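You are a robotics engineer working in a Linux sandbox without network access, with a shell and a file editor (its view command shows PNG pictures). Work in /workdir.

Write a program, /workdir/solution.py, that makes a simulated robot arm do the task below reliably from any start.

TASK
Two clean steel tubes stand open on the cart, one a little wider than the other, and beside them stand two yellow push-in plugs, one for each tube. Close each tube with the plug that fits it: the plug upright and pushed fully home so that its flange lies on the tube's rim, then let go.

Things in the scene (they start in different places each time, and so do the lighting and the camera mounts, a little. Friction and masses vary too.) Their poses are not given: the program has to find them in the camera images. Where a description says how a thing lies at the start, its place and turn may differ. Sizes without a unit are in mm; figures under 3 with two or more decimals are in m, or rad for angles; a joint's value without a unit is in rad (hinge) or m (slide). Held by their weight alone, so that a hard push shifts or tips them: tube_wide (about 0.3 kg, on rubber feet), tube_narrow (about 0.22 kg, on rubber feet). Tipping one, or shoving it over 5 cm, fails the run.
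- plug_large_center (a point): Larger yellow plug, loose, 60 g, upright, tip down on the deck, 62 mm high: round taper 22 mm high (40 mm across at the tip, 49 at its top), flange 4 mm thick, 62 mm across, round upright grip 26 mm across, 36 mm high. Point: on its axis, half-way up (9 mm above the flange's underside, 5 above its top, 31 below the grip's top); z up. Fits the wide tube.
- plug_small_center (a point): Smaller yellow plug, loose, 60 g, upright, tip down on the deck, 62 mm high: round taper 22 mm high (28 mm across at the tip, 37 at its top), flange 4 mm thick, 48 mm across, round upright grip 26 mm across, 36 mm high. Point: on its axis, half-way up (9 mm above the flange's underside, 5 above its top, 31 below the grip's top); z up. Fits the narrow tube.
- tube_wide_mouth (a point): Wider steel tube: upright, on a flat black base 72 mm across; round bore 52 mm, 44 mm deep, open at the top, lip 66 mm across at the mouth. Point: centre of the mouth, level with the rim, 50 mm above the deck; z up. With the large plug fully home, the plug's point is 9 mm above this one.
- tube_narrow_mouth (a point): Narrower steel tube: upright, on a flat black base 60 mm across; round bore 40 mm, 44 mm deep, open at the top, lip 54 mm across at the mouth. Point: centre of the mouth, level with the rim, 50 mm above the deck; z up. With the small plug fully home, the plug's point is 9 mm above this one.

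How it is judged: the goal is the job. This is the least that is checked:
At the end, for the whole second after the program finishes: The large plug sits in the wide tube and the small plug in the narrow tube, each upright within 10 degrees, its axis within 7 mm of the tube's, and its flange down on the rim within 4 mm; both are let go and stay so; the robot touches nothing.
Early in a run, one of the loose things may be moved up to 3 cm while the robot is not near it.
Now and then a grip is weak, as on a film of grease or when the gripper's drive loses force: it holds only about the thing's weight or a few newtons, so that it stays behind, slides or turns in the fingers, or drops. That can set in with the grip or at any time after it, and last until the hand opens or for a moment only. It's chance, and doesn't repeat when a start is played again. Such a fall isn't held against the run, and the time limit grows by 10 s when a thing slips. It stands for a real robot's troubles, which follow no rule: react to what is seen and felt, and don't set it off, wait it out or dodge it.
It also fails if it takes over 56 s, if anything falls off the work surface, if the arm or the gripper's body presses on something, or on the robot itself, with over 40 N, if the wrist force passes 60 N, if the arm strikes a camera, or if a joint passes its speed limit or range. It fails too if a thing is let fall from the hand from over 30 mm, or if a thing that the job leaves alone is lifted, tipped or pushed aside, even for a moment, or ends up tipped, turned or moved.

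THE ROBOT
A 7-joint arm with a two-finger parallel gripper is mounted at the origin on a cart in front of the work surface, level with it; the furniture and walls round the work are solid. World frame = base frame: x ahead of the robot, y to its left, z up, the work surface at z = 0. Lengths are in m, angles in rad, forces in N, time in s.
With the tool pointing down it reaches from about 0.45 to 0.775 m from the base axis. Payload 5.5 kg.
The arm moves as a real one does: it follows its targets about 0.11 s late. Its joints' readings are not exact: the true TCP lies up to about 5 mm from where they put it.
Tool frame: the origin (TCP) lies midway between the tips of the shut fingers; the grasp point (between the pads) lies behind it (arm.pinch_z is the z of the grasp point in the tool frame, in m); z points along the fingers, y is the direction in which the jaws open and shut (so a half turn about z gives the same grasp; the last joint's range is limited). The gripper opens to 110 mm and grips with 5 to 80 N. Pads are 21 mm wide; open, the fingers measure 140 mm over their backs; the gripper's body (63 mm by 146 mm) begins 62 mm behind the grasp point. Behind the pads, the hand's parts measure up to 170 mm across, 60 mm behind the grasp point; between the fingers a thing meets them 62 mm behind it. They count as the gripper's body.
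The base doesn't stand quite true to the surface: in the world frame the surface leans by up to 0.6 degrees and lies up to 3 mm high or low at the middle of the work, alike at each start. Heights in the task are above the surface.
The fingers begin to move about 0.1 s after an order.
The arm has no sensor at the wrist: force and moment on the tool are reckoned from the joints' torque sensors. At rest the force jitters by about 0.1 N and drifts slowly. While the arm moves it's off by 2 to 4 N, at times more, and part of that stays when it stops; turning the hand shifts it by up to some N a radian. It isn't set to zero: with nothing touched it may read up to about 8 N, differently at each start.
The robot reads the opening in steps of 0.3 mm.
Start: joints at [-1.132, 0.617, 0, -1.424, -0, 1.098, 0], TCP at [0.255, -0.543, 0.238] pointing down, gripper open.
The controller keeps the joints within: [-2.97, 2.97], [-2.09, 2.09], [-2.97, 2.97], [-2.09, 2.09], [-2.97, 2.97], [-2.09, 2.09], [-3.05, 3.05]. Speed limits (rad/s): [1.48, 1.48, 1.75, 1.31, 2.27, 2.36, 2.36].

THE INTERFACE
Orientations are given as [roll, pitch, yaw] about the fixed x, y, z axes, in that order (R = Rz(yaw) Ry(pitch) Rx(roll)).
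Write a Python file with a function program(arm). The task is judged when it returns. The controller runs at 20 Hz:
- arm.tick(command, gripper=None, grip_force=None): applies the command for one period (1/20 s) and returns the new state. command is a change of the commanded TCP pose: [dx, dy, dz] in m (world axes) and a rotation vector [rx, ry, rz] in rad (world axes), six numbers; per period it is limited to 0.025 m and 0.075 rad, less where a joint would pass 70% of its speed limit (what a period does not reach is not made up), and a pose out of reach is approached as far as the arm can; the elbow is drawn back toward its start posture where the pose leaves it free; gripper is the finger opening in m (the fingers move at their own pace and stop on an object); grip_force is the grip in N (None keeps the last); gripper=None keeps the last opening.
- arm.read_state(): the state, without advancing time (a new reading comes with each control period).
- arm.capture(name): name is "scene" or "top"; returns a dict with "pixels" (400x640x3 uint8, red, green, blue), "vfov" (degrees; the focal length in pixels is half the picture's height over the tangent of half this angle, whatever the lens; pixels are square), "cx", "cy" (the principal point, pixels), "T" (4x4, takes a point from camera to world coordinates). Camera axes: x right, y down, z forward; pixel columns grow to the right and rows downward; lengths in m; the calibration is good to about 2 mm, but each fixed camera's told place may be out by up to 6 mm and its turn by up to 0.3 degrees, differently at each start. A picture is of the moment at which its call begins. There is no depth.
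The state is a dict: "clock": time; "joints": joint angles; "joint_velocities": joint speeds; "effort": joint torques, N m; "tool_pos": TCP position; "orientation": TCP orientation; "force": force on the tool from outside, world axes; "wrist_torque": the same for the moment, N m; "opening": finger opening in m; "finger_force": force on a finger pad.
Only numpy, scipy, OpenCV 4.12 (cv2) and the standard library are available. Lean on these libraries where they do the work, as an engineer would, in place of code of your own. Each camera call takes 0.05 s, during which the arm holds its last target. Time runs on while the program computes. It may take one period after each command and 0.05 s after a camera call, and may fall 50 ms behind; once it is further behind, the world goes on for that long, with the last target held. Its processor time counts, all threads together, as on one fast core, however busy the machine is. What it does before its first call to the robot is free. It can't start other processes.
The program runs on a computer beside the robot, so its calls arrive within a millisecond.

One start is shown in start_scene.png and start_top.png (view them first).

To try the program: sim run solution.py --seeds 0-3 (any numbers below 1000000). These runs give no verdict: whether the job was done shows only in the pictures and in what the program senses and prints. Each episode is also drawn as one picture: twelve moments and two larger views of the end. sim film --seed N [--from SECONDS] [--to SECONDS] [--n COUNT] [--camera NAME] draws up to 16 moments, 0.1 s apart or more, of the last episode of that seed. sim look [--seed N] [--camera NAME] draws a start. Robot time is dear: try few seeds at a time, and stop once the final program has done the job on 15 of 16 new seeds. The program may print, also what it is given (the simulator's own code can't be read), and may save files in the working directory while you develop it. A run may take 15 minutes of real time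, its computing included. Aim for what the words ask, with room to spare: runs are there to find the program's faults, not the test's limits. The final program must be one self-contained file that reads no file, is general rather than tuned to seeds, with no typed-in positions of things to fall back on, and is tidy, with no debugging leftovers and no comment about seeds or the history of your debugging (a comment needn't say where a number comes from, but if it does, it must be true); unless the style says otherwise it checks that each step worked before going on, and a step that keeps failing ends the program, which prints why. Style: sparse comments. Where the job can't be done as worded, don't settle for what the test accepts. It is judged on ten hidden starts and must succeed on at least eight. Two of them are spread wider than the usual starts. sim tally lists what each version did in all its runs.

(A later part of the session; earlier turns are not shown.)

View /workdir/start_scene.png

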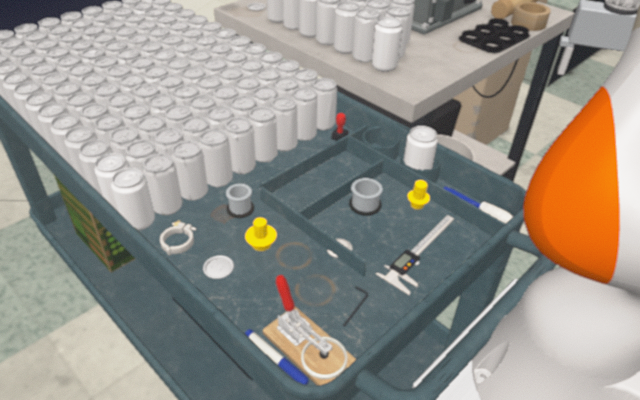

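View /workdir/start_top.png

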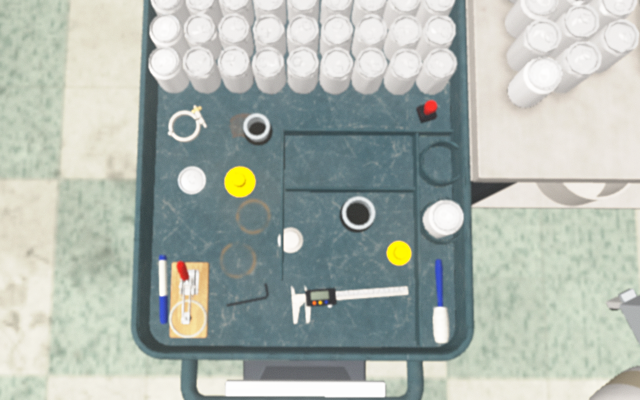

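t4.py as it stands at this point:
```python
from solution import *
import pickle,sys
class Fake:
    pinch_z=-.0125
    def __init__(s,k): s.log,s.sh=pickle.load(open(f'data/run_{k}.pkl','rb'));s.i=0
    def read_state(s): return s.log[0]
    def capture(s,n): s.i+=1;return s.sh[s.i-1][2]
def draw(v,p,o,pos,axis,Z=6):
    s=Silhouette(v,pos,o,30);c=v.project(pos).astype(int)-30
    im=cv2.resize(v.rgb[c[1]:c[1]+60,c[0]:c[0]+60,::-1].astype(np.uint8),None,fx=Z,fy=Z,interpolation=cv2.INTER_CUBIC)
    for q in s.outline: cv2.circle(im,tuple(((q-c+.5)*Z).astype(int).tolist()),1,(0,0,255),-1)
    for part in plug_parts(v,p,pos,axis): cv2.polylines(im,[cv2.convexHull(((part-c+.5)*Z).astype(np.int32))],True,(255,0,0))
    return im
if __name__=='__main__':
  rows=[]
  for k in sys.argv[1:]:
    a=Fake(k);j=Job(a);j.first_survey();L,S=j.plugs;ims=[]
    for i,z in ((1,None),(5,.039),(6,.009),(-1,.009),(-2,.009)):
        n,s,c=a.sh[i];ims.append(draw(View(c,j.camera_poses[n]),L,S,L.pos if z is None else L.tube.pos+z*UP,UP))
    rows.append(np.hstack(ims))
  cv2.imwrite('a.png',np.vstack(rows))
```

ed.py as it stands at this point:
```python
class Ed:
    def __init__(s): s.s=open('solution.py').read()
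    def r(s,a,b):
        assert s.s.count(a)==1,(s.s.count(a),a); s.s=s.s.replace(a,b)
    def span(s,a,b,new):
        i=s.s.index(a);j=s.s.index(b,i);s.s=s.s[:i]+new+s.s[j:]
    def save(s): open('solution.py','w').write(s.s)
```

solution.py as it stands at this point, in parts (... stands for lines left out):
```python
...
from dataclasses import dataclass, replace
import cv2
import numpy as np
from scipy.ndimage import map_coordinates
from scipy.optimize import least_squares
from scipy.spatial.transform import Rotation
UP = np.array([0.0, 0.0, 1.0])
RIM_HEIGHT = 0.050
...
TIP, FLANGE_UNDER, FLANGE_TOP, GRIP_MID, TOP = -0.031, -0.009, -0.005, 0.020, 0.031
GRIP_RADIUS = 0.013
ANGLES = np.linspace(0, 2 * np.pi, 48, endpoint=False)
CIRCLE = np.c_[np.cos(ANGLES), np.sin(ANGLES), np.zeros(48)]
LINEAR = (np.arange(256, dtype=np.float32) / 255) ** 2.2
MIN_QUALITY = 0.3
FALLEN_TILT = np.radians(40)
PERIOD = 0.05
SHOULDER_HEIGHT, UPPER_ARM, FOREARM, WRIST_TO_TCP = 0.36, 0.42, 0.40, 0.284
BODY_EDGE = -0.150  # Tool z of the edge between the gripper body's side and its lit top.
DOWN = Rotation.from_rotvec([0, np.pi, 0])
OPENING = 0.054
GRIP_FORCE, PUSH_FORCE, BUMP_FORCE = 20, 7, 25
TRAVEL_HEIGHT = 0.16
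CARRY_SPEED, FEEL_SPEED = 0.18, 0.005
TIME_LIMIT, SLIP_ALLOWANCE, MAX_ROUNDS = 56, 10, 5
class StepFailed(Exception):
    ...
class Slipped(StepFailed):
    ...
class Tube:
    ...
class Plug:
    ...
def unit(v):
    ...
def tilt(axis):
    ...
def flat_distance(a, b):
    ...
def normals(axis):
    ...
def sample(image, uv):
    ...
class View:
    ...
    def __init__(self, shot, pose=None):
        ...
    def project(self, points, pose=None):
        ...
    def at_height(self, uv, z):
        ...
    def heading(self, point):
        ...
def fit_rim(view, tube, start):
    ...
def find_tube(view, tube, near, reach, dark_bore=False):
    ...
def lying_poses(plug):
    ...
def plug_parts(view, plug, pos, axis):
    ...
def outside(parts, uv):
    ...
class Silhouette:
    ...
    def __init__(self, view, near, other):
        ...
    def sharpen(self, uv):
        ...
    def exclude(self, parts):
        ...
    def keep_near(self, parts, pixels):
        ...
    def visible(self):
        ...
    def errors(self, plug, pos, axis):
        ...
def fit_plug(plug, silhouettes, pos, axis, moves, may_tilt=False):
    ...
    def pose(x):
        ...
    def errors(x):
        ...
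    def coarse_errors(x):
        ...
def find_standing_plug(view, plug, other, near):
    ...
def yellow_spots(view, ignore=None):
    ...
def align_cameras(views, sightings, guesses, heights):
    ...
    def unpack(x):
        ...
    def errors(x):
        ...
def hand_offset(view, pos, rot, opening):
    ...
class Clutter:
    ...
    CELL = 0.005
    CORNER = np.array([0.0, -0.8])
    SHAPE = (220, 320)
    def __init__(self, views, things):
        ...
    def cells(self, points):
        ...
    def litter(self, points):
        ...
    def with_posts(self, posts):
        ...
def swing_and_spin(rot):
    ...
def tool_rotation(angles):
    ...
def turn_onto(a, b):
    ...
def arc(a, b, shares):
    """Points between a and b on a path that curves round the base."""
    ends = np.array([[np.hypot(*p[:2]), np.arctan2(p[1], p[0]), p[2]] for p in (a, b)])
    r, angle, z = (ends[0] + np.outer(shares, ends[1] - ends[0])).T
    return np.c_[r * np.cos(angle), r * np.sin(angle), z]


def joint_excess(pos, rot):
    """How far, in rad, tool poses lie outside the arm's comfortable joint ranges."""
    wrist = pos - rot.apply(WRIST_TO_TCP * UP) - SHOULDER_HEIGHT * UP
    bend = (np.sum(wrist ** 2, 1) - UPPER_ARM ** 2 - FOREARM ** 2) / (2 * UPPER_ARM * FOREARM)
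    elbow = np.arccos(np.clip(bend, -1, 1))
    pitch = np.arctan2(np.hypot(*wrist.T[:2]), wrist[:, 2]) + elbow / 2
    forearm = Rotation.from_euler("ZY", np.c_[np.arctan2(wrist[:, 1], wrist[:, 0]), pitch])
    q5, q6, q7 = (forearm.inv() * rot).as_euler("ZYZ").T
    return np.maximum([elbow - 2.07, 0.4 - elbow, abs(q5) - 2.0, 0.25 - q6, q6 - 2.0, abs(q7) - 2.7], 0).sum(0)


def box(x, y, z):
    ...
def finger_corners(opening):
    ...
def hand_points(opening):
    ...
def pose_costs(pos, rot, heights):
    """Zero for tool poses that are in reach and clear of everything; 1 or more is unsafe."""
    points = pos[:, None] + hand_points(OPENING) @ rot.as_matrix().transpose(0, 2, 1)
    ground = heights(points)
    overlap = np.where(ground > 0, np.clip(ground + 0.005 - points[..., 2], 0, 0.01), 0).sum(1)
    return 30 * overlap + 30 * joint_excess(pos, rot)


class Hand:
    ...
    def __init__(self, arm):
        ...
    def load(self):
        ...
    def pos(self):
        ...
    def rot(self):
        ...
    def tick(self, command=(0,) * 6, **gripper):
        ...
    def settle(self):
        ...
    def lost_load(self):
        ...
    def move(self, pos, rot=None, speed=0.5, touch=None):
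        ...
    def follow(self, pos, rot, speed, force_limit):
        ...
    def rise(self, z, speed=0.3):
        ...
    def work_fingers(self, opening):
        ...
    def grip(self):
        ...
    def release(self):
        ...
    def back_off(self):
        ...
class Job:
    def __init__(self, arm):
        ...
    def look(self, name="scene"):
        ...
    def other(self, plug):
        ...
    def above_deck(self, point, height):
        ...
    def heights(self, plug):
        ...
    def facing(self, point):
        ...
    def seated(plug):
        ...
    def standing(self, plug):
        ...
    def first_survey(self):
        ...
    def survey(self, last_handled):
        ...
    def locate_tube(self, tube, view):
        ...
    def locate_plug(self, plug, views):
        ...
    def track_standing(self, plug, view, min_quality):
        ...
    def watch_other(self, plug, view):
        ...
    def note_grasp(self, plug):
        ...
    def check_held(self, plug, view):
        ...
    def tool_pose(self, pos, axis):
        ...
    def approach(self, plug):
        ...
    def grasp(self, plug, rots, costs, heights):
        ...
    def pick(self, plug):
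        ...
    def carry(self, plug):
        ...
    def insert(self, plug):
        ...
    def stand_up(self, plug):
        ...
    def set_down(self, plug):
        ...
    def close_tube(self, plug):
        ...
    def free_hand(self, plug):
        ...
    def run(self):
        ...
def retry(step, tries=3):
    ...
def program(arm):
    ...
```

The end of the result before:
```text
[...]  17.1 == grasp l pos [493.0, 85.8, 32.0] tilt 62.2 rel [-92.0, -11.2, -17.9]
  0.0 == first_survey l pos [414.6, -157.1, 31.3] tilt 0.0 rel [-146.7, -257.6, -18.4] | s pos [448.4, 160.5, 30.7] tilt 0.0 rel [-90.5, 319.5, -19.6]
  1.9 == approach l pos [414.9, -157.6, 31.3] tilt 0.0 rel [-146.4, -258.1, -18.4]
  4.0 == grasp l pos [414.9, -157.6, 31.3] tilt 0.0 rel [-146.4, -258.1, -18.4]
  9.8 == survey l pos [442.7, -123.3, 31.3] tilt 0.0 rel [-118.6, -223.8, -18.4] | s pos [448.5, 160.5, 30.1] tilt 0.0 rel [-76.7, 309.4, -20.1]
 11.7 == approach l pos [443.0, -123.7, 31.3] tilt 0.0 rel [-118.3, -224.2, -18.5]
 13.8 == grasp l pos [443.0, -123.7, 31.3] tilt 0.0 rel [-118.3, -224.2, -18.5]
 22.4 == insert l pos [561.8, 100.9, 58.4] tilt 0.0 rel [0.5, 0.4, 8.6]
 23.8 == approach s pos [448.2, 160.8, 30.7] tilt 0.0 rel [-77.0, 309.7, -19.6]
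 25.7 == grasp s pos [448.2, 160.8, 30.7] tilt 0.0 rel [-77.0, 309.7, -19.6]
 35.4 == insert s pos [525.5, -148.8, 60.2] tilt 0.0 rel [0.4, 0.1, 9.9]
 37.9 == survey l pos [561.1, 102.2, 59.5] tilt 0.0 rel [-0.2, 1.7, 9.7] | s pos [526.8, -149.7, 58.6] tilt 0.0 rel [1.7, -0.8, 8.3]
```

```bash
cd /workdir; python3 -c "
from t4 import *
a=Fake('3198574')
for s in a.log[::3]:
  if s['clock']>14.3: print('%.2f'%s['clock'],(s['tool_pos']*1e3).round(1),swing_and_spin(Rotation.from_euler('xyz',s['orientation'])).round(2),s['joints'].round(2))
j=Job(a);j.first_survey();i=[k for k,x in enumerate(a.sh) if x[0]=='top'][1]
j.locate_plug(j.plugs[0],[View(a.sh[i][2],j.camera_poses['top']),View(a.sh[i+1][2],j.camera_poses['scene'])]);print(j.plugs[0])
"; sed -n '/^class Hand/,$p' solution.py
```

```text
14.33 [491.7  85.7 106.1] [-0.   -0.   -0.74] [ 0.13  0.63  0.06 -1.83 -0.05  0.68  0.95]
14.48 [492.3  86.5 105.9] [-0.   -0.   -0.74] [ 0.13  0.63  0.05 -1.83 -0.05  0.68  0.95]
14.68 [492.2  86.3 105.9] [ 0.   -0.   -0.75] [ 0.13  0.63  0.05 -1.83 -0.04  0.68  0.96]
14.83 [491.4  85.3 105.9] [ 0.02 -0.01 -0.81] [ 0.13  0.62  0.04 -1.85 -0.02  0.66  0.99]
14.98 [489.9  83.3 105.9] [ 0.05 -0.03 -0.93] [ 0.12  0.61  0.04 -1.87  0.03  0.62  1.05]
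15.13 [487.9  80.5 105.9] [ 0.08 -0.06 -1.08] [ 0.1   0.59  0.03 -1.91  0.1   0.57  1.12]
15.28 [485.9  77.7 105.9] [ 0.12 -0.09 -1.24] [ 0.07  0.58  0.03 -1.94  0.18  0.53  1.18]
15.43 [483.9  75.  105.9] [ 0.16 -0.12 -1.4 ] [ 0.03  0.57  0.05 -1.97  0.27  0.49  1.24]
15.58 [481.9  72.2 105.9] [ 0.19 -0.14 -1.55] [-0.02  0.56  0.07 -2.    0.36  0.45  1.28]
15.73 [479.9  69.5 105.9] [ 0.23 -0.17 -1.71] [-0.07  0.56  0.1  -2.03  0.45  0.42  1.32]
15.88 [477.8  66.8 105.8] [ 0.27 -0.2  -1.87] [-0.14  0.55  0.14 -2.06  0.55  0.39  1.35]
16.03 [475.8  64.1 105.8] [ 0.31 -0.23 -2.02] [-0.21  0.56  0.19 -2.09  0.65  0.36  1.37]
16.18 [477.3  61.8 105.9] [ 0.33 -0.25 -2.14] [-0.26  0.56  0.22 -2.09  0.72  0.36  1.39]
16.33 [478.9  60.6 105.9] [ 0.35 -0.25 -2.2 ] [-0.28  0.57  0.24 -2.09  0.76  0.36  1.4 ]
16.48 [479.   60.4 105.9] [ 0.35 -0.26 -2.21] [-0.29  0.57  0.24 -2.09  0.76  0.36  1.41]
16.63 [479.1  60.4 106. ] [ 0.35 -0.26 -2.21] [-0.29  0.57  0.24 -2.09  0.76  0.36  1.41]
16.78 [479.1  60.4 105.9] [ 0.35 -0.26 -2.21] [-0.29  0.57  0.24 -2.09  0.76  0.36  1.41]
16.93 [479.1  60.4 105.9] [ 0.35 -0.26 -2.21] [-0.29  0.57  0.24 -2.09  0.76  0.36  1.41]
17.08 [479.   60.4 105.9] [ 0.35 -0.26 -2.21] [-0.29  0.57  0.24 -2.09  0.76  0.36  1.41]
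17.23 [479.   60.3 106. ] [ 0.35 -0.26 -2.21] [-0.29  0.57  0.24 -2.09  0.76  0.36  1.41]
17.38 [478.5  58.3 111.2] [ 0.35 -0.25 -2.21] [-0.29  0.56  0.23 -2.09  0.75  0.37  1.42]
17.53 [476.7  51.9 127.5] [ 0.35 -0.25 -2.21] [-0.28  0.51  0.21 -2.09  0.72  0.42  1.45]
17.68 [475.   47.  140.2] [ 0.35 -0.25 -2.21] [-0.28  0.48  0.19 -2.09  0.7   0.46  1.46]
17.83 [474.6  46.2 142.4] [ 0.35 -0.25 -2.21] [-0.28  0.48  0.19 -2.09  0.7   0.46  1.47]
17.98 [474.5  46.2 142.5] [ 0.35 -0.25 -2.21] [-0.28  0.48  0.19 -2.09  0.7   0.46  1.47]
18.13 [474.4  46.1 142.7] [ 0.35 -0.25 -2.21] [-0.28  0.47  0.19 -2.09  0.7   0.46  1.47]
18.28 [474.4  46.1 142.8] [ 0.35 -0.25 -2.21] [-0.28  0.47  0.19 -2.09  0.7   0.46  1.47]
18.43 [474.4  46.1 142.8] [ 0.35 -0.25 -2.21] [-0.28  0.47  0.19 -2.09  0.7   0.46  1.47]
Plug(name='large plug', tip=0.02, shoulder=0.0245, flange=0.031, tube=Tube(name='wide tube', bore=0.026, lip=0.033, pos=array([0.58505618, 0.09707224, 0.0499796 ])), pos=array([0.49304413, 0.08583079, 0.03203431]), axis=array([-0.52726777, -0.70980477,  0.46708233]))
class Hand:
    """Tool motions in the cameras' frame, which lies offset from the arm's own."""

    def __init__(self, arm):
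        self.arm = arm
        self.state = arm.read_state()
        self.offset = np.zeros(3)
        self.holding = False
        self.pressing = False
        self.free_force = self.state["force"]

    @property
    def load(self):
        return np.linalg.norm(self.state["force"] - self.free_force)

    @property
    def pos(self):
        return self.state["tool_pos"] + self.offset

    @property
    def rot(self):
        return Rotation.from_euler("xyz", self.state["orientation"])

    def tick(self, command=(0,) * 6, **gripper):
        self.state = self.arm.tick(command, **gripper)

    def settle(self):
        for count in range(12):
            pos, rot = self.pos, self.rot
            self.tick()
            if count >= 2 and np.linalg.norm(self.pos - pos) < 1.5e-4 and (self.rot * rot.inv()).magnitude() < 1e-3:
                return

    def lost_load(self):
        return self.holding and self.state["opening"] < GRIP_RADIUS

    def move(self, pos, rot=None, speed=0.5, touch=None):
        """Go to a pose. With touch, stop at that force and return whether it was felt."""
        rot = self.rot if rot is None else rot
        if not self.pressing:
            self.free_force = self.state["force"]
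        for _ in range(3):
            felt = self.pressing = self.follow(pos, rot, speed, touch or max(BUMP_FORCE, self.load + 5))
            if self.lost_load():
                self.holding = False
                raise Slipped("the plug slipped out of the fingers")
            if felt and not touch:
                raise StepFailed("the hand ran into something")
            if felt or (np.linalg.norm(self.pos - pos) < 0.0015 and (rot * self.rot.inv()).magnitude() < 0.02):
                return felt
        raise StepFailed("the arm cannot reach a pose it needs")

    def follow(self, pos, rot, speed, force_limit):
        start, end = swing_and_spin(self.rot), swing_and_spin(rot)
        length = np.linalg.norm(np.diff(arc(self.pos, pos, np.linspace(0, 1, 9)), axis=0), axis=1).sum()
        turn = np.linalg.norm(end - start)
        cruise = max(length / speed, turn / 1.1, PERIOD)
        ramp = max(length / 1.0, turn / 3.0) / cruise
        if ramp > cruise:
            ramp = cruise = np.sqrt(ramp * cruise)
        pace = np.convolve(np.ones(int(np.ceil(cruise / PERIOD))), np.ones(int(ramp / PERIOD) + 1))
        shares = np.append(0, np.cumsum(pace) / pace.sum())
        rots = tool_rotation(start + np.outer(shares, end - start))
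        commands = np.c_[np.diff(arc(self.pos, pos, shares), axis=0), (rots[1:] * rots[:-1].inv()).as_rotvec()]
        felt = False
        for count, command in enumerate(commands):
            self.tick(command)
            felt = self.load > force_limit
            if felt:
                # Take back the part of the motion that the arm has yet to make.
                self.tick(-commands[max(count - 1, 0):count + 1].sum(0))
            if felt or self.lost_load():
                break
        self.settle()
        return felt

    def rise(self, z, speed=0.3):
        if self.pos[2] < z - 0.002:
            self.move(np.append(self.pos[:2], z), speed=speed)

    def work_fingers(self, opening):
        for count in range(30):
            before = self.state["opening"]
            self.tick(gripper=opening, grip_force=GRIP_FORCE)
            now = self.state["opening"]
            if abs(now - opening) < 0.002 or (count > 4 and abs(now - before) < 1e-4):
                return

    def grip(self):
        self.work_fingers(0.0)
        if abs(self.state["opening"] - 2 * GRIP_RADIUS) > 0.004:
            raise StepFailed("the fingers did not close on the plug's grip")
        self.holding = True

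    def release(self):
        self.holding = False
        self.work_fingers(OPENING)

    def back_off(self):
        self.move(self.pos - self.rot.apply(0.04 * UP), speed=0.2)


# ---- The job ----

class Job:
    def __init__(self, arm):
        self.arm = arm
        self.hand = Hand(arm)
        self.home = self.hand.pos, self.hand.rot
        self.plugs = [Plug("large plug", 0.020, 0.0245, 0.031, Tube("wide tube", 0.026, 0.033)),
                      Plug("small plug", 0.014, 0.0185, 0.024, Tube("narrow tube", 0.020, 0.027))]
        self.camera_poses = {}
        self.deck = np.zeros(3)
        self.clutter = None
        self.in_hand = None

    def look(self, name="scene"):
        return View(self.arm.capture(name), self.camera_poses.get(name))

    def other(self, plug):
        return self.plugs[plug is self.plugs[0]]

    def above_deck(self, point, height):
        return np.append(point[:2], self.deck @ np.append(point[:2], 1) + height)

    def heights(self, plug):
        other = self.other(plug)
        posts = [(p.tube.pos, p.tube.lip, p.tube.pos[2]) for p in self.plugs]
        posts.append((other.pos, other.flange, other.pos[2] + other.flange * np.sin(tilt(other.axis))))
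        posts.append((other.pos + GRIP_MID * other.axis, 0.016, other.pos[2] + TOP))
        return self.clutter.with_posts(posts)

    def facing(self, point):
        """Tool down, with the scene camera looking between the fingers."""
        x, y = (point - self.camera_poses["scene"][:3, 3])[:2]
        return tool_rotation(np.arctan2(y, x) * UP)

    @staticmethod
    def seated(plug):
        miss = plug.pos + FLANGE_UNDER * UP - plug.tube.pos
        return np.hypot(*miss[:2]) < 0.006 and abs(miss[2]) < 0.0035 and tilt(plug.axis) < np.radians(5)

    def standing(self, plug):
        return abs(plug.pos[2] - self.above_deck(plug.pos, -TIP)[2]) < 0.0035 and tilt(plug.axis) < np.radians(5)

    def first_survey(self):
        views = top, scene = [View(self.arm.capture(name)) for name in ("top", "scene")]
        spots = [p for p in yellow_spots(top) if 0.35 < np.hypot(*p[:2]) < 0.85]
        if len(spots) < 2:
            raise StepFailed("the two plugs are not both in view")
        for plug, spot in zip(self.plugs, spots):
            plug.pos, plug.axis = spot, UP
        for plug in self.plugs:
            plug.pos, quality = find_standing_plug(top, plug, self.other(plug), plug.pos)
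            middle = top.at_height(top.centre, RIM_HEIGHT)
            plug.tube.pos = find_tube(top, plug.tube, middle, 0.36, dark_bore=True)
            if quality < MIN_QUALITY or plug.tube.pos is None:
                raise StepFailed(f"cannot make out the {plug.name} and its tube")
        things = self.plugs + [plug.tube for plug in self.plugs]
        guesses = [thing.pos for thing in things]
        sightings = [(0, i, top.project(pos)) for i, pos in enumerate(guesses)]
        for plug in self.plugs:
            plug.pos, _ = find_standing_plug(scene, plug, self.other(plug), plug.pos)
        for i, plug in enumerate(self.plugs):
            pos, quality = find_standing_plug(scene, plug, self.other(plug), guesses[i])
            if quality > MIN_QUALITY:
                sightings.append((1, i, scene.project(pos)))
            pos = find_tube(scene, plug.tube, plug.tube.pos, 0.03)
            if pos is not None:
                sightings.append((1, 2 + i, scene.project(pos)))
        if len(sightings) < 6:
            raise StepFailed("the scene camera shows too little of the work")
        poses, self.deck, points = align_cameras(views, sightings, guesses, [-TIP] * 2 + [RIM_HEIGHT] * 2)
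        top.pose, scene.pose = poses
        self.camera_poses = {"top": top.pose, "scene": scene.pose}
        for thing, point in zip(things, points):
            thing.pos = point
        self.clutter = Clutter(views, points)

    def survey(self, last_handled):
        """Clear the cameras' view and find the tubes and plugs again, however the plugs lie."""
        self.hand.rise(TRAVEL_HEIGHT)
        self.hand.move(*self.home)
        views = [self.look("top"), self.look()]
        for plug in (last_handled, self.other(last_handled)):
            self.locate_plug(plug, views)
            if not self.seated(plug):
                self.locate_tube(plug.tube, views[0])

    def locate_tube(self, tube, view):
        pos = find_tube(view, tube, tube.pos, 0.04)
        if pos is not None and flat_distance(pos, tube.pos) > 0.0015:
            tube.pos = pos
        return pos is not None

    def locate_plug(self, plug, views):
        other = self.other(plug)
        spots = yellow_spots(views[0], ignore=other)
        if not spots:
            raise StepFailed(f"the {plug.name} is out of sight")
        silhouettes = [s for s in (Silhouette(view, spots[0], other) for view in views) if s.visible]
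        if len(silhouettes) < 2:
            raise StepFailed(f"the {plug.name} is hidden from a camera")
        rests = [(UP, -TIP), (UP, RIM_HEIGHT - FLANGE_UNDER)]
        for lean, height in lying_poses(plug):
            rests += [(np.sin(lean) * way + np.cos(lean) * UP, height) for way in CIRCLE[::4]]
        pixel = views[0].project(spots[0])
        starts = [(views[0].at_height(pixel, height) + 0.005 * axis * [1, 1, 0], axis) for axis, height in rests]
        starts.sort(key=lambda start: sum(np.abs(s.errors(plug, *start)).mean() for s in silhouettes))
        fits = []
        for start in starts[:8]:
            fits.append(fit_plug(plug, silhouettes, *start, np.eye(3), may_tilt=True))
            if fits[-1][2] > 0.75:
                break
        plug.pos, plug.axis, quality = max(fits, key=lambda fit: fit[2])
        if quality < MIN_QUALITY:
            raise StepFailed(f"cannot make out how the {plug.name} lies")
        if tilt(plug.axis) < np.radians(12):
            # A small tilt is hard to see, but it would also raise the plug.
            upright = replace(plug, pos=fit_plug(plug, silhouettes, plug.pos, UP, np.eye(3))[0], axis=UP)
            if self.seated(upright) or self.standing(upright):
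                plug.pos, plug.axis = upright.pos, UP

    def track_standing(self, plug, view, min_quality):
        """Follow a standing plug that may have been moved; returns whether it was seen."""
        pos, quality = find_standing_plug(view, plug, self.other(plug), self.above_deck(plug.pos, -TIP))
        seen = quality > min_quality and flat_distance(pos, plug.pos) < 0.045
        if seen:
            plug.pos, plug.axis = pos, UP
        return seen

    def watch_other(self, plug, view):
        if self.standing(self.other(plug)):
            self.track_standing(self.other(plug), view, 2 * MIN_QUALITY)

    def note_grasp(self, plug):
        self.in_hand = self.hand.rot.inv().apply([plug.pos - self.hand.pos, plug.axis])

    def check_held(self, plug, view):
        """Measure the held plug, which may have slid between the pads."""
        hand = self.hand
        lever, axis = hand.rot.apply(self.in_hand)
        expected = hand.pos + lever
        plug.pos, plug.axis = expected, axis
        self.watch_other(plug, view)
        silhouette = Silhouette(view, expected, self.other(plug))
        silhouette.keep_near(plug_parts(view, plug, expected - 0.003 * UP, axis), 6)
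        fingers = hand.pos + finger_corners(hand.state["opening"]) @ hand.rot.as_matrix().T
        silhouette.exclude(view.project(fingers))
        if not silhouette.visible:
            raise StepFailed(f"the {plug.name} is not seen in the hand")
        pos, _, quality = fit_plug(plug, [silhouette], expected, axis, [np.cross(view.heading(expected), UP), UP])
        if quality < MIN_QUALITY:
            raise StepFailed(f"the {plug.name} does not sit properly in the hand")
        plug.pos = pos
        self.note_grasp(plug)

    def tool_pose(self, pos, axis):
        """The tool pose that puts the held plug at pos along axis with the least turn."""
        rot = turn_onto(self.hand.rot.apply(self.in_hand[1]), axis) * self.hand.rot
        return pos - rot.apply(self.in_hand[0]), rot

    def approach(self, plug):
        """Hover over the plug and see where hand and plug really are."""
        hand = self.hand
        hover = plug.pos + 0.075 * UP
        route = arc(hand.pos, hover, np.linspace(0, 1, 40))
        clear = self.heights(plug)(route[:, None] + 0.04 * CIRCLE[::6]).max(1) + 0.025
        hand.tick(gripper=OPENING)
        if np.any(route[:, 2] < clear):
            hand.rise(clear.max())
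            hover[2] = max(hover[2], clear.max())
        hand.move(hover, self.facing(hover))
        view = self.look()
        shift = hand_offset(view, hand.state["tool_pos"], hand.rot, hand.state["opening"])
        if shift is not None:
            hand.offset = shift
        self.watch_other(plug, view)
        if self.standing(plug) and not self.track_standing(plug, view, MIN_QUALITY):
            raise StepFailed(f"the {plug.name} is not standing where it was")

    def grasp(self, plug, rots, costs, heights):
        """Close on the plug's grip in the best of the given tool orientations."""
        pinch = plug.pos + GRIP_MID * plug.axis
        pinch[2] = max(pinch[2], self.above_deck(pinch, 0.022)[2])
        places = pinch - rots.apply(self.arm.pinch_z * UP)
        risks = pose_costs(places, rots, heights)
        best = int(np.argmin(risks + costs))
        pos, rot = places[best], rots[best]
        before = pos - rot.apply(0.045 * UP)
        if (rot * self.hand.rot.inv()).magnitude() > 0.1 or flat_distance(before, self.hand.pos) > 0.01:
            self.hand.move(np.append(before[:2], max(before[2], self.hand.pos[2])), rot)
        self.hand.move(before, rot)
        if self.hand.move(pos, rot, speed=0.07, touch=12):
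            raise StepFailed(f"the hand met something on the way to the {plug.name}")
        self.hand.grip()
        jaw = rot.apply([0, 1, 0])
        plug.pos = plug.pos + jaw * (jaw @ (self.hand.pos - plug.pos))
        self.note_grasp(plug)

    def pick(self, plug):
        spins = np.radians(np.arange(-90, 91, 15))
        rots = turn_onto(UP, plug.axis) * Rotation.from_rotvec(np.outer(spins, UP)) * self.facing(plug.pos)
        self.grasp(plug, rots, 0.1 * np.abs(spins), self.heights(plug))
        start = plug.pos[2]
        self.hand.move(self.hand.pos + 0.014 * plug.axis, speed=0.06)
        self.check_held(plug, self.look())
        if plug.pos[2] < start + 0.007:
            self.hand.release()
            raise Slipped(f"the {plug.name} stayed behind")

    def carry(self, plug):
        hand = self.hand
        route = arc(plug.pos, plug.tube.pos, np.linspace(0, 1, 40))
        swept = route[:, None, None] + np.array([0.0, 0.025, 0.05])[:, None, None] * CIRCLE[::4]
        level = self.heights(plug)(swept).max() + 0.02 - TIP
        hand.rise(hand.pos[2] + level - plug.pos[2], speed=0.15)
        rot = self.facing(plug.tube.pos)
        hand.move(np.append(plug.tube.pos[:2], level) - rot.apply(self.in_hand[0]), rot, speed=CARRY_SPEED)

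    def insert(self, plug):
        hand, tube = self.hand, plug.tube
        view = self.look()
        self.check_held(plug, view)
        if not self.locate_tube(tube, view):
            raise StepFailed(f"the {tube.name} is not where it was")
        hand.move(*self.tool_pose(tube.pos + (0.008 - TIP) * UP, UP), speed=0.1)
        self.check_held(plug, self.look())
        pos, rot = self.tool_pose(tube.pos - TIP * UP, UP)
        hand.move(pos + 0.003 * UP, rot, speed=0.04)
        if hand.move(pos - 0.003 * UP, rot, speed=FEEL_SPEED, touch=PUSH_FORCE):
            raise StepFailed(f"the {plug.name} caught on the rim")
        for _ in range(3):
            pos, rot = self.tool_pose(tube.pos - FLANGE_UNDER * UP, UP)
            if not hand.move(pos + 0.0045 * UP, rot, speed=0.02, touch=PUSH_FORCE):
                hand.move(pos - 0.004 * UP, rot, speed=FEEL_SPEED, touch=PUSH_FORCE)
            self.check_held(plug, self.look())
            if self.seated(plug):
                hand.release()
                hand.back_off()
                return
        raise StepFailed(f"the {plug.name} does not go home")

    def stand_up(self, plug):
        """Take a fallen plug by its grip and set it down again."""
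        way = unit(plug.axis * [1, 1, 0])
        leans = np.tile(np.radians(np.arange(-10, 56, 5)), 2)
        spins = np.arctan2(way[1], way[0]) + np.repeat([0, np.pi], len(leans) // 2)
        rots = tool_rotation(np.outer(leans, np.cross(UP, way)) + np.outer(spins, UP))
        askew = tilt(plug.axis) - leans
        self.grasp(plug, rots, 0.3 * np.maximum(leans, askew) + 10 * np.maximum(askew - 1.75, 0), self.heights(plug))
        self.set_down(plug)

    def set_down(self, plug):
        """Put the held plug on a free spot: upright if the hand can, else lying with its grip raised."""
        hand, heights = self.hand, self.heights(plug)
        here = hand.pos + hand.rot.apply(self.in_hand[0])
        spots = here + np.vstack([np.zeros(3)] + [r * CIRCLE[::6] for r in (0.04, 0.08, 0.12)])
        crowding = (heights(spots[:, None] + np.vstack([0.02 * CIRCLE, 0.04 * CIRCLE])) > 0).mean(1)
        remoteness = np.maximum(np.abs(np.hypot(*spots.T[:2]) - 0.56) - 0.09, 0)
        spot_costs = 10 * crowding + 30 * remoteness + 2 * flat_distance(spots, here) + 4 * self.clutter.litter(spots)
        lean, lying_height = lying_poses(plug)[0]
        outward = unit(here * [1, 1, 0])
        spins = ANGLES[::2] - np.pi
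        turns = Rotation.from_rotvec(np.outer(spins, UP))
        options = []
        for axis, height, turn_costs in ((UP, -TIP, 0.1 * np.abs(spins)),
                                         (np.sin(lean) * outward + np.cos(lean) * UP, lying_height,
                                          1.5 + 0.3 * np.abs(spins))):
            rots = turns * self.tool_pose(here, axis)[1]
            for spot, spot_cost in zip(spots, spot_costs):
                rest = self.above_deck(spot, height)
                costs = pose_costs(rest - rots.apply(self.in_hand[0]), rots, heights) + turn_costs + spot_cost
                best = int(costs.argmin())
                options.append((costs[best], rest, rots[best]))
        _, rest, rot = min(options, key=lambda option: option[0])
        pos = rest - rot.apply(self.in_hand[0])
        if flat_distance(rest, here) > 0.005 or (rot * hand.rot.inv()).magnitude() > 0.2:
            route = arc(here, rest, np.linspace(0, 1, 10))
            level = heights(route[:, None] + 0.04 * CIRCLE[::4]).max() + 0.075
            hand.rise(level, speed=0.15)
            hand.move(np.append(pos[:2], hand.pos[2]), rot, speed=CARRY_SPEED)
        if not hand.move(pos + 0.008 * UP, rot, speed=0.08, touch=12):
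            hand.move(pos - 0.008 * UP, rot, speed=0.012, touch=6)
        plug.pos, plug.axis = rest, rot.apply(self.in_hand[1])
        hand.release()
        hand.back_off()

    def close_tube(self, plug):
        self.approach(plug)
        if tilt(plug.axis) > FALLEN_TILT:
            self.stand_up(plug)
            self.hand.rise(0.11)
            if tilt(plug.axis) > FALLEN_TILT:
                raise StepFailed(f"the {plug.name} needs a second turn to stand")
            self.approach(plug)
        self.pick(plug)
        self.carry(plug)
        self.insert(plug)

    def free_hand(self, plug):
        if self.hand.holding and not self.hand.lost_load():
            try:
                return self.set_down(plug)
            except Slipped as trouble:
                print(f"While setting it down, {trouble}.")
        self.hand.release()
        self.hand.back_off()

    def run(self):
        retry(self.first_survey)
        deadline = TIME_LIMIT
        for _ in range(MAX_ROUNDS):
            try:
                for plug in [p for p in self.plugs if not self.seated(p)]:
                    self.close_tube(plug)
                problem = "a plug is not seated after being let go"
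            except StepFailed as trouble:
                problem = str(trouble)
                print(f"At {self.hand.state['clock']:.1f} s: {problem}.")
                if isinstance(trouble, Slipped):
                    deadline += SLIP_ALLOWANCE
                self.free_hand(plug)
            if self.hand.state["clock"] < deadline - 5:
                retry(lambda: self.survey(plug))
            if all(self.seated(p) for p in self.plugs):
                return
            if self.hand.state["clock"] > deadline - 8:
                raise StepFailed(f"{problem}, and there is no time to try again")
        raise StepFailed(f"{problem}, after {MAX_ROUNDS} rounds")


def retry(step, tries=3):
    for left in reversed(range(tries)):
        try:
            return step()
        except StepFailed:
            if not left:
                raise


def program(arm):
    cv2.setNumThreads(1)
    try:
        Job(arm).run()
        print("Both tubes are closed.")
    except StepFailed as trouble:
        print(f"Giving up: {trouble}.")
```

```bash
cd /workdir; python3 - <<'E'
from ed import *
e=Ed()
e.span("def joint_excess","def box",'''def elbow_bend(reach):
    return np.arccos(np.clip((reach ** 2 - UPPER_ARM ** 2 - FOREARM ** 2) / (2 * UPPER_ARM * FOREARM), -1, 1))


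def joint_excess(pos, rot):
    """How far, in rad, tool poses and the way down to them lie outside comfortable joint ranges."""
    wrist = pos - rot.apply(WRIST_TO_TCP * UP) - SHOULDER_HEIGHT * UP
    radius = np.hypot(*wrist.T[:2])
    elbow = elbow_bend(np.linalg.norm(wrist, axis=1))
    pitch = np.arctan2(radius, wrist[:, 2]) + elbow / 2
    forearm = Rotation.from_euler("ZY", np.c_[np.arctan2(wrist[:, 1], wrist[:, 0]), pitch])
    q5, q6, q7 = (forearm.inv() * rot).as_euler("ZYZ").T
    excess = [elbow_bend(radius) - 2.06, 0.4 - elbow, abs(q5) - 2.0, 0.25 - q6, q6 - 2.0, abs(q7) - 2.7]
    return np.maximum(excess, 0).sum(0)


''')
e.r("speed=0.5, touch=None):","speed=0.5, touch=None, exact=True):")
e.r('''            if felt or (np.linalg.norm(self.pos - pos) < 0.0015 and (rot * self.rot.inv()).magnitude() < 0.02):
''','''            arrived = np.linalg.norm(self.pos - pos) < 0.0015 and (rot * self.rot.inv()).magnitude() < 0.02
            if felt or arrived or not exact:
''')
e.r("z), speed=speed)","z), speed=speed, exact=False)")
e.r("0.04 * UP), speed=0.2)","0.04 * UP), speed=0.2, exact=False)")
e.r("hand.move(hover, self.facing(hover))","hand.move(hover, self.facing(hover), exact=False)")
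e.span("        spins = np.radians(np.arange(-90","        start = plug.pos[2]",'''        spins, leans, _ = box(np.radians(np.arange(-90, 91, 15)), [0, -0.12, 0.12, -0.25, 0.25], [0]).T
        rots = Rotation.from_euler("z", spins[:, None]) * self.facing(plug.pos) * Rotation.from_euler("y", leans[:, None])
        self.grasp(plug, turn_onto(UP, plug.axis) * rots, 0.1 * np.abs(spins) + 2 * np.abs(leans))
''')
e.r("def grasp(self, plug, rots, costs, heights):","def grasp(self, plug, rots, costs):")
e.r('''        risks = pose_costs(places, rots, heights)
        best = int(np.argmin(risks + costs))
''','''        best = int(np.argmin(pose_costs(places, rots, self.heights(plug)) + costs))
''')
e.r("1.75, 0), self.heights(plug))","1.75, 0))")
e.r("np.arange(-10, 56, 5)","np.arange(-25, 56, 5)")
e.r("Zero for tool poses that are in reach and clear of everything; 1 or more is unsafe.","A penalty that is zero for tool poses in reach and clear of everything.")
e.r('''        rot = self.facing(plug.tube.pos)
        hand.move(np.append(plug.tube.pos[:2], level) - rot.apply(self.in_hand[0]), rot, speed=CARRY_SPEED)
''','''        over = np.append(plug.tube.pos[:2], level)
        hand.move(*self.tool_pose(over, UP, self.facing(over)), speed=CARRY_SPEED)
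''')
e.span("    def tool_pose","        return pos - rot",'''    def tool_pose(self, pos, axis, rot=None):
        """The tool pose, turned least from rot, that puts the held plug at pos along axis."""
        rot = self.hand.rot if rot is None else rot
        rot = turn_onto(rot.apply(self.in_hand[1]), axis) * rot
''')
e.r("speed=0.012, touch=6","speed=1.5 * FEEL_SPEED, touch=5")
e.r("+ 4 * self.clutter.litter","+ 10 * self.clutter.litter")
e.save()
E
mv data/log_* old/; (cat solution.py dbg_tail.py inj_tail.py; echo DROP_AT=.05) > inj.py; sim run inj.py --seeds 8;  (cat solution.py dbg_tail.py; sed "s/and s.n==0/and s.n==0 and st['clock']>15/" inj_tail.py; echo DROP_AT=.045) > inj2.py; sim run inj2.py --seeds 11-13; grep -h '==' data/log_* | grep -v check_held| cut -c1-170
```

```text
seed 8: ran (53.3 s, 0.1 s of it while the program computed)
  peaks (forces smoothed over 0.04 s; joint_speed as a share of its limit): {'wrist_N': 10.61, 'joint_speed': 0.7}
  printed:
    At 7.5 s: the plug slipped out of the fingers.
    Both tubes are closed.
    id 3198574
      2.6 hand_offset [0.7, -0.6, 1.1]
     11.3 == survey l pos [495.3, 89.5, 31.8] tilt 61.9 rel [-89.8, -7.5, -18.2] | s pos [461.2, -92.0, 32.0] tilt 0.0 rel [-156.9, 2.8, -18.5]
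     13.7 hand_offset [1.0, -0.3, 1.2]
     27.2 hand_offset [0.8, -0.8, 1.7]
     39.2 hand_offset [1.3, -0.1, 1.2]
     51.9 == survey l pos [586.0, 97.2, 58.9] tilt 0.0 rel [0.9, 0.1, 8.9] | s pos [618.3, -93.8, 59.5] tilt 0.0 rel [0.1, 1.0, 9.1]
seed 8 drawn, picture: /workdir/pics/film_19_8.png
1 run
seed 11: ran (38.05 s, 0.25 s of it while the program computed)
  peaks (forces smoothed over 0.04 s; joint_speed as a share of its limit): {'wrist_N': 16.31, 'joint_speed': 0.65}
  printed:
    At 18.4 s: the plug slipped out of the fingers.
    Both tubes are closed.
    id 3217279
      2.2 hand_offset [-2.8, -0.4, -2.1]
     14.2 hand_offset [-2.5, 0.1, -2.8]
     21.9 == survey l pos [473.8, 48.9, 60.2] tilt 0.0 rel [-1.5, 2.1, 10.4] | s pos [564.4, 49.5, 30.1] tilt 0.0 rel [91.2, 208.3, -20.3]
     24.4 hand_offset [-2.5, 0.2, -2.9]
     36.6 == survey l pos [473.9, 48.9, 60.1] tilt 0.0 rel [-1.5, 2.1, 10.3] | s pos [474.7, -160.4, 58.9] tilt 0.0 rel [1.4, -1.6, 8.5]
seed 12: stopped at 32.62 s: the arm or the gripper's body pressed on something with over 40 N (arm wrist2 on cart_deck_c0) (32.62 s, 0.23 s of it while the program computed)
  peaks (forces smoothed over 0.04 s; joint_speed as a share of its limit): {'wrist_N': 20.49, 'joint_speed': 0.58}
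  printed:
    At 20.5 s: the plug slipped out of the fingers.
    id 3261522
      2.7 hand_offset [0.6, 2.8, -1.5]
     14.7 hand_offset [1.7, 2.8, -2.2]
     23.9 == survey l pos [678.6, -14.0, 59.4] tilt 0.0 rel [0.1, 0.3, 9.3] | s pos [631.9, -150.3, 22.3] tilt 108.6 rel [110.1, -411.1, -27.0]
     26.1 hand_offset [1.5, 2.9, -2.2]
seed 13: ran (55.83 s, 0.12 s of it while the program computed)
  peaks (forces smoothed over 0.04 s; joint_speed as a share of its limit): {'wrist_N': 14.2, 'joint_speed': 0.55}
  printed:
    At 19.1 s: the plug slipped out of the fingers.
    Both tubes are closed.
    id 3455985
      2.7 hand_offset [3.6, 3.5, 0.8]
     14.6 hand_offset [3.8, 2.4, 0.0]
     21.9 == survey l pos [545.1, -148.5, 59.3] tilt 0.0 rel [1.9, -1.3, 9.2] | s pos [462.5, -91.4, 26.0] tilt 64.0 rel [-205.7, -110.8, -23.6]
     23.8 hand_offset [3.6, 2.6, 0.0]
     41.1 hand_offset [4.5, 3.2, 0.4]
     54.4 == survey l pos [545.1, -148.5, 59.2] tilt 0.0 rel [1.9, -1.3, 9.2] | s pos [667.9, 20.3, 58.4] tilt 0.0 rel [-0.3, 0.9, 8.8]
seed 11 drawn, picture: /workdir/pics/film_22_11.png
seed 12 drawn, picture: /workdir/pics/film_22_12.png
seed 13 drawn, picture: /workdir/pics/film_22_13.png
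3 run
  0.0 == first_survey l pos [445.1, 157.4, 31.0] tilt 0.0 rel [-140.0, 60.3, -19.0] | s pos [461.3, -92.1, 31.6] tilt 0.0 rel [-156.8, 2.7, -18.8]
  2.6 == approach l pos [461.7, 162.0, 31.0] tilt 0.0 rel [-123.4, 64.9, -19.0]
  5.0 == grasp l pos [461.7, 162.0, 31.0] tilt 0.0 rel [-123.4, 64.9, -19.0]
 11.3 == survey l pos [495.3, 89.5, 31.8] tilt 61.9 rel [-89.8, -7.5, -18.2] | s pos [461.2, -92.0, 32.0] tilt 0.0 rel [-156.9, 2.8, -18.5]
 13.7 == approach l pos [495.3, 89.5, 31.8] tilt 61.9 rel [-89.8, -7.5, -18.2]
 17.6 == grasp l pos [495.3, 89.5, 31.8] tilt 61.9 rel [-89.8, -7.6, -18.2]
 24.4 == set_down l pos [580.2, 4.7, 31.2] tilt 0.0 rel [-4.9, -92.4, -18.8]
 27.2 == approach l pos [577.7, 2.7, 31.2] tilt 0.0 rel [-7.3, -94.3, -18.8]
 29.1 == grasp l pos [577.7, 2.7, 31.2] tilt 0.0 rel [-7.3, -94.3, -18.8]
 37.5 == insert l pos [585.3, 97.3, 59.7] tilt 0.0 rel [0.2, 0.2, 9.7]
 39.2 == approach s pos [461.7, -92.6, 31.6] tilt 0.0 rel [-156.5, 2.2, -18.8]
 41.1 == grasp s pos [461.7, -92.6, 31.6] tilt 0.0 rel [-156.5, 2.3, -18.8]
 49.2 == insert s pos [618.7, -94.5, 59.5] tilt 0.0 rel [0.5, 0.3, 9.1]
 51.9 == survey l pos [586.0, 97.2, 58.9] tilt 0.0 rel [0.9, 0.1, 8.9] | s pos [618.3, -93.8, 59.5] tilt 0.0 rel [0.1, 1.0, 9.1]
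  0.0 == first_survey l pos [425.5, -48.7, 31.2] tilt 0.0 rel [-49.8, -95.5, -18.6] | s pos [575.5, 108.2, 30.4] tilt 0.0 rel [102.2, 267.0, -20.0]
  2.2 == approach l pos [431.8, -70.4, 31.2] tilt 0.0 rel [-43.5, -117.2, -18.6]
  4.8 == grasp l pos [431.9, -70.4, 31.2] tilt 0.0 rel [-43.5, -117.2, -18.6]
 12.8 == insert l pos [475.6, 46.8, 57.3] tilt 0.0 rel [0.2, -0.0, 7.5]
 14.2 == approach s pos [575.3, 108.2, 30.4] tilt 0.0 rel [102.0, 267.0, -20.0]
 16.1 == grasp s pos [575.3, 108.2, 30.4] tilt 0.0 rel [102.0, 267.0, -20.0]
 21.9 == survey l pos [473.8, 48.9, 60.2] tilt 0.0 rel [-1.5, 2.1, 10.4] | s pos [564.4, 49.5, 30.1] tilt 0.0 rel [91.2, 208.3, -20.3]
 24.4 == approach s pos [563.5, 49.9, 30.6] tilt 0.0 rel [90.3, 208.7, -19.8]
 26.2 == grasp s pos [563.5, 49.9, 30.6] tilt 0.0 rel [90.3, 208.7, -19.8]
 34.2 == insert s pos [473.3, -158.8, 61.3] tilt 0.0 rel [-0.0, 0.0, 10.9]
 36.6 == survey l pos [473.9, 48.9, 60.1] tilt 0.0 rel [-1.5, 2.1, 10.3] | s pos [474.7, -160.4, 58.9] tilt 0.0 rel [1.4, -1.6, 8.5]
  0.0 == first_survey l pos [517.1, 159.0, 30.7] tilt 0.0 rel [-141.4, 181.7, -19.4] | s pos [542.8, -202.8, 32.1] tilt 0.0 rel [21.0, -463.7, -17.2]
  2.7 == approach l pos [517.2, 158.9, 30.7] tilt 0.0 rel [-141.3, 181.6, -19.4]
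  4.5 == grasp l pos [517.2, 158.9, 30.7] tilt 0.0 rel [-141.3, 181.6, -19.4]
 13.1 == insert l pos [678.9, -14.0, 59.7] tilt 0.0 rel [0.4, 0.3, 9.5]
 14.7 == approach s pos [543.1, -203.3, 32.1] tilt 0.0 rel [21.3, -464.2, -17.2]
 18.2 == grasp s pos [543.1, -203.3, 32.1] tilt 0.0 rel [21.3, -464.2, -17.2]
 23.9 == survey l pos [678.6, -14.0, 59.4] tilt 0.0 rel [0.1, 0.3, 9.3] | s pos [631.9, -150.3, 22.3] tilt 108.6 rel [110.1, -411.1, -27.0]
 26.1 == approach s pos [631.9, -150.3, 22.3] tilt 108.6 rel [110.1, -411.1, -27.0]
 29.5 == grasp s pos [631.9, -150.3, 22.3] tilt 108.6 rel [110.1, -411.1, -27.0]
 32.6 == set_down s pos [631.9, -150.3, 22.3] tilt 108.6 rel [110.1, -411.1, -27.0]
  0.0 == first_survey l pos [504.2, 165.9, 30.6] tilt 0.0 rel [-39.0, 313.2, -19.5] | s pos [448.5, -167.4, 31.2] tilt 0.0 rel [-205.4, -207.3, -18.4]
  2.7 == approach l pos [504.2, 166.0, 30.6] tilt 0.0 rel [-39.0, 313.2, -19.5]
  4.6 == grasp l pos [504.2, 166.0, 30.6] tilt 0.0 rel [-39.0, 313.2, -19.5]
 13.2 == insert l pos [543.6, -147.1, 60.8] tilt 0.0 rel [0.3, 0.2, 10.8]
 14.6 == approach s pos [448.5, -167.6, 31.2] tilt 0.0 rel [-205.4, -207.5, -18.4]
 16.5 == grasp s pos [448.6, -167.6, 31.2] tilt 0.0 rel [-205.4, -207.5, -18.4]
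 21.9 == survey l pos [545.1, -148.5, 59.3] tilt 0.0 rel [1.9, -1.3, 9.2] | s pos [462.5, -91.4, 26.0] tilt 64.0 rel [-205.7, -110.8, -23.6]
 23.8 == approach s pos [462.5, -91.4, 26.0] tilt 64.0 rel [-205.7, -110.8, -23.6]
 29.7 == grasp s pos [462.5, -91.4, 26.0] tilt 64.0 rel [-205.7, -110.8, -23.6]
 38.2 == set_down s pos [490.8, -63.1, 30.9] tilt 0.0 rel [-177.4, -82.6, -18.6]
 41.1 == approach s pos [490.6, -64.3, 30.9] tilt 0.0 rel [-177.7, -83.7, -18.6]
 43.0 == grasp s pos [490.6, -64.3, 30.9] tilt 0.0 rel [-177.7, -83.7, -18.6]
 51.2 == insert s pos [668.5, 19.6, 58.0] tilt 0.0 rel [0.3, 0.2, 8.5]
 54.4 == survey l pos [545.1, -148.5, 59.2] tilt 0.0 rel [1.9, -1.3, 9.2] | s pos [667.9, 20.3, 58.4] tilt 0.0 rel [-0.3, 0.9, 8.8]
```

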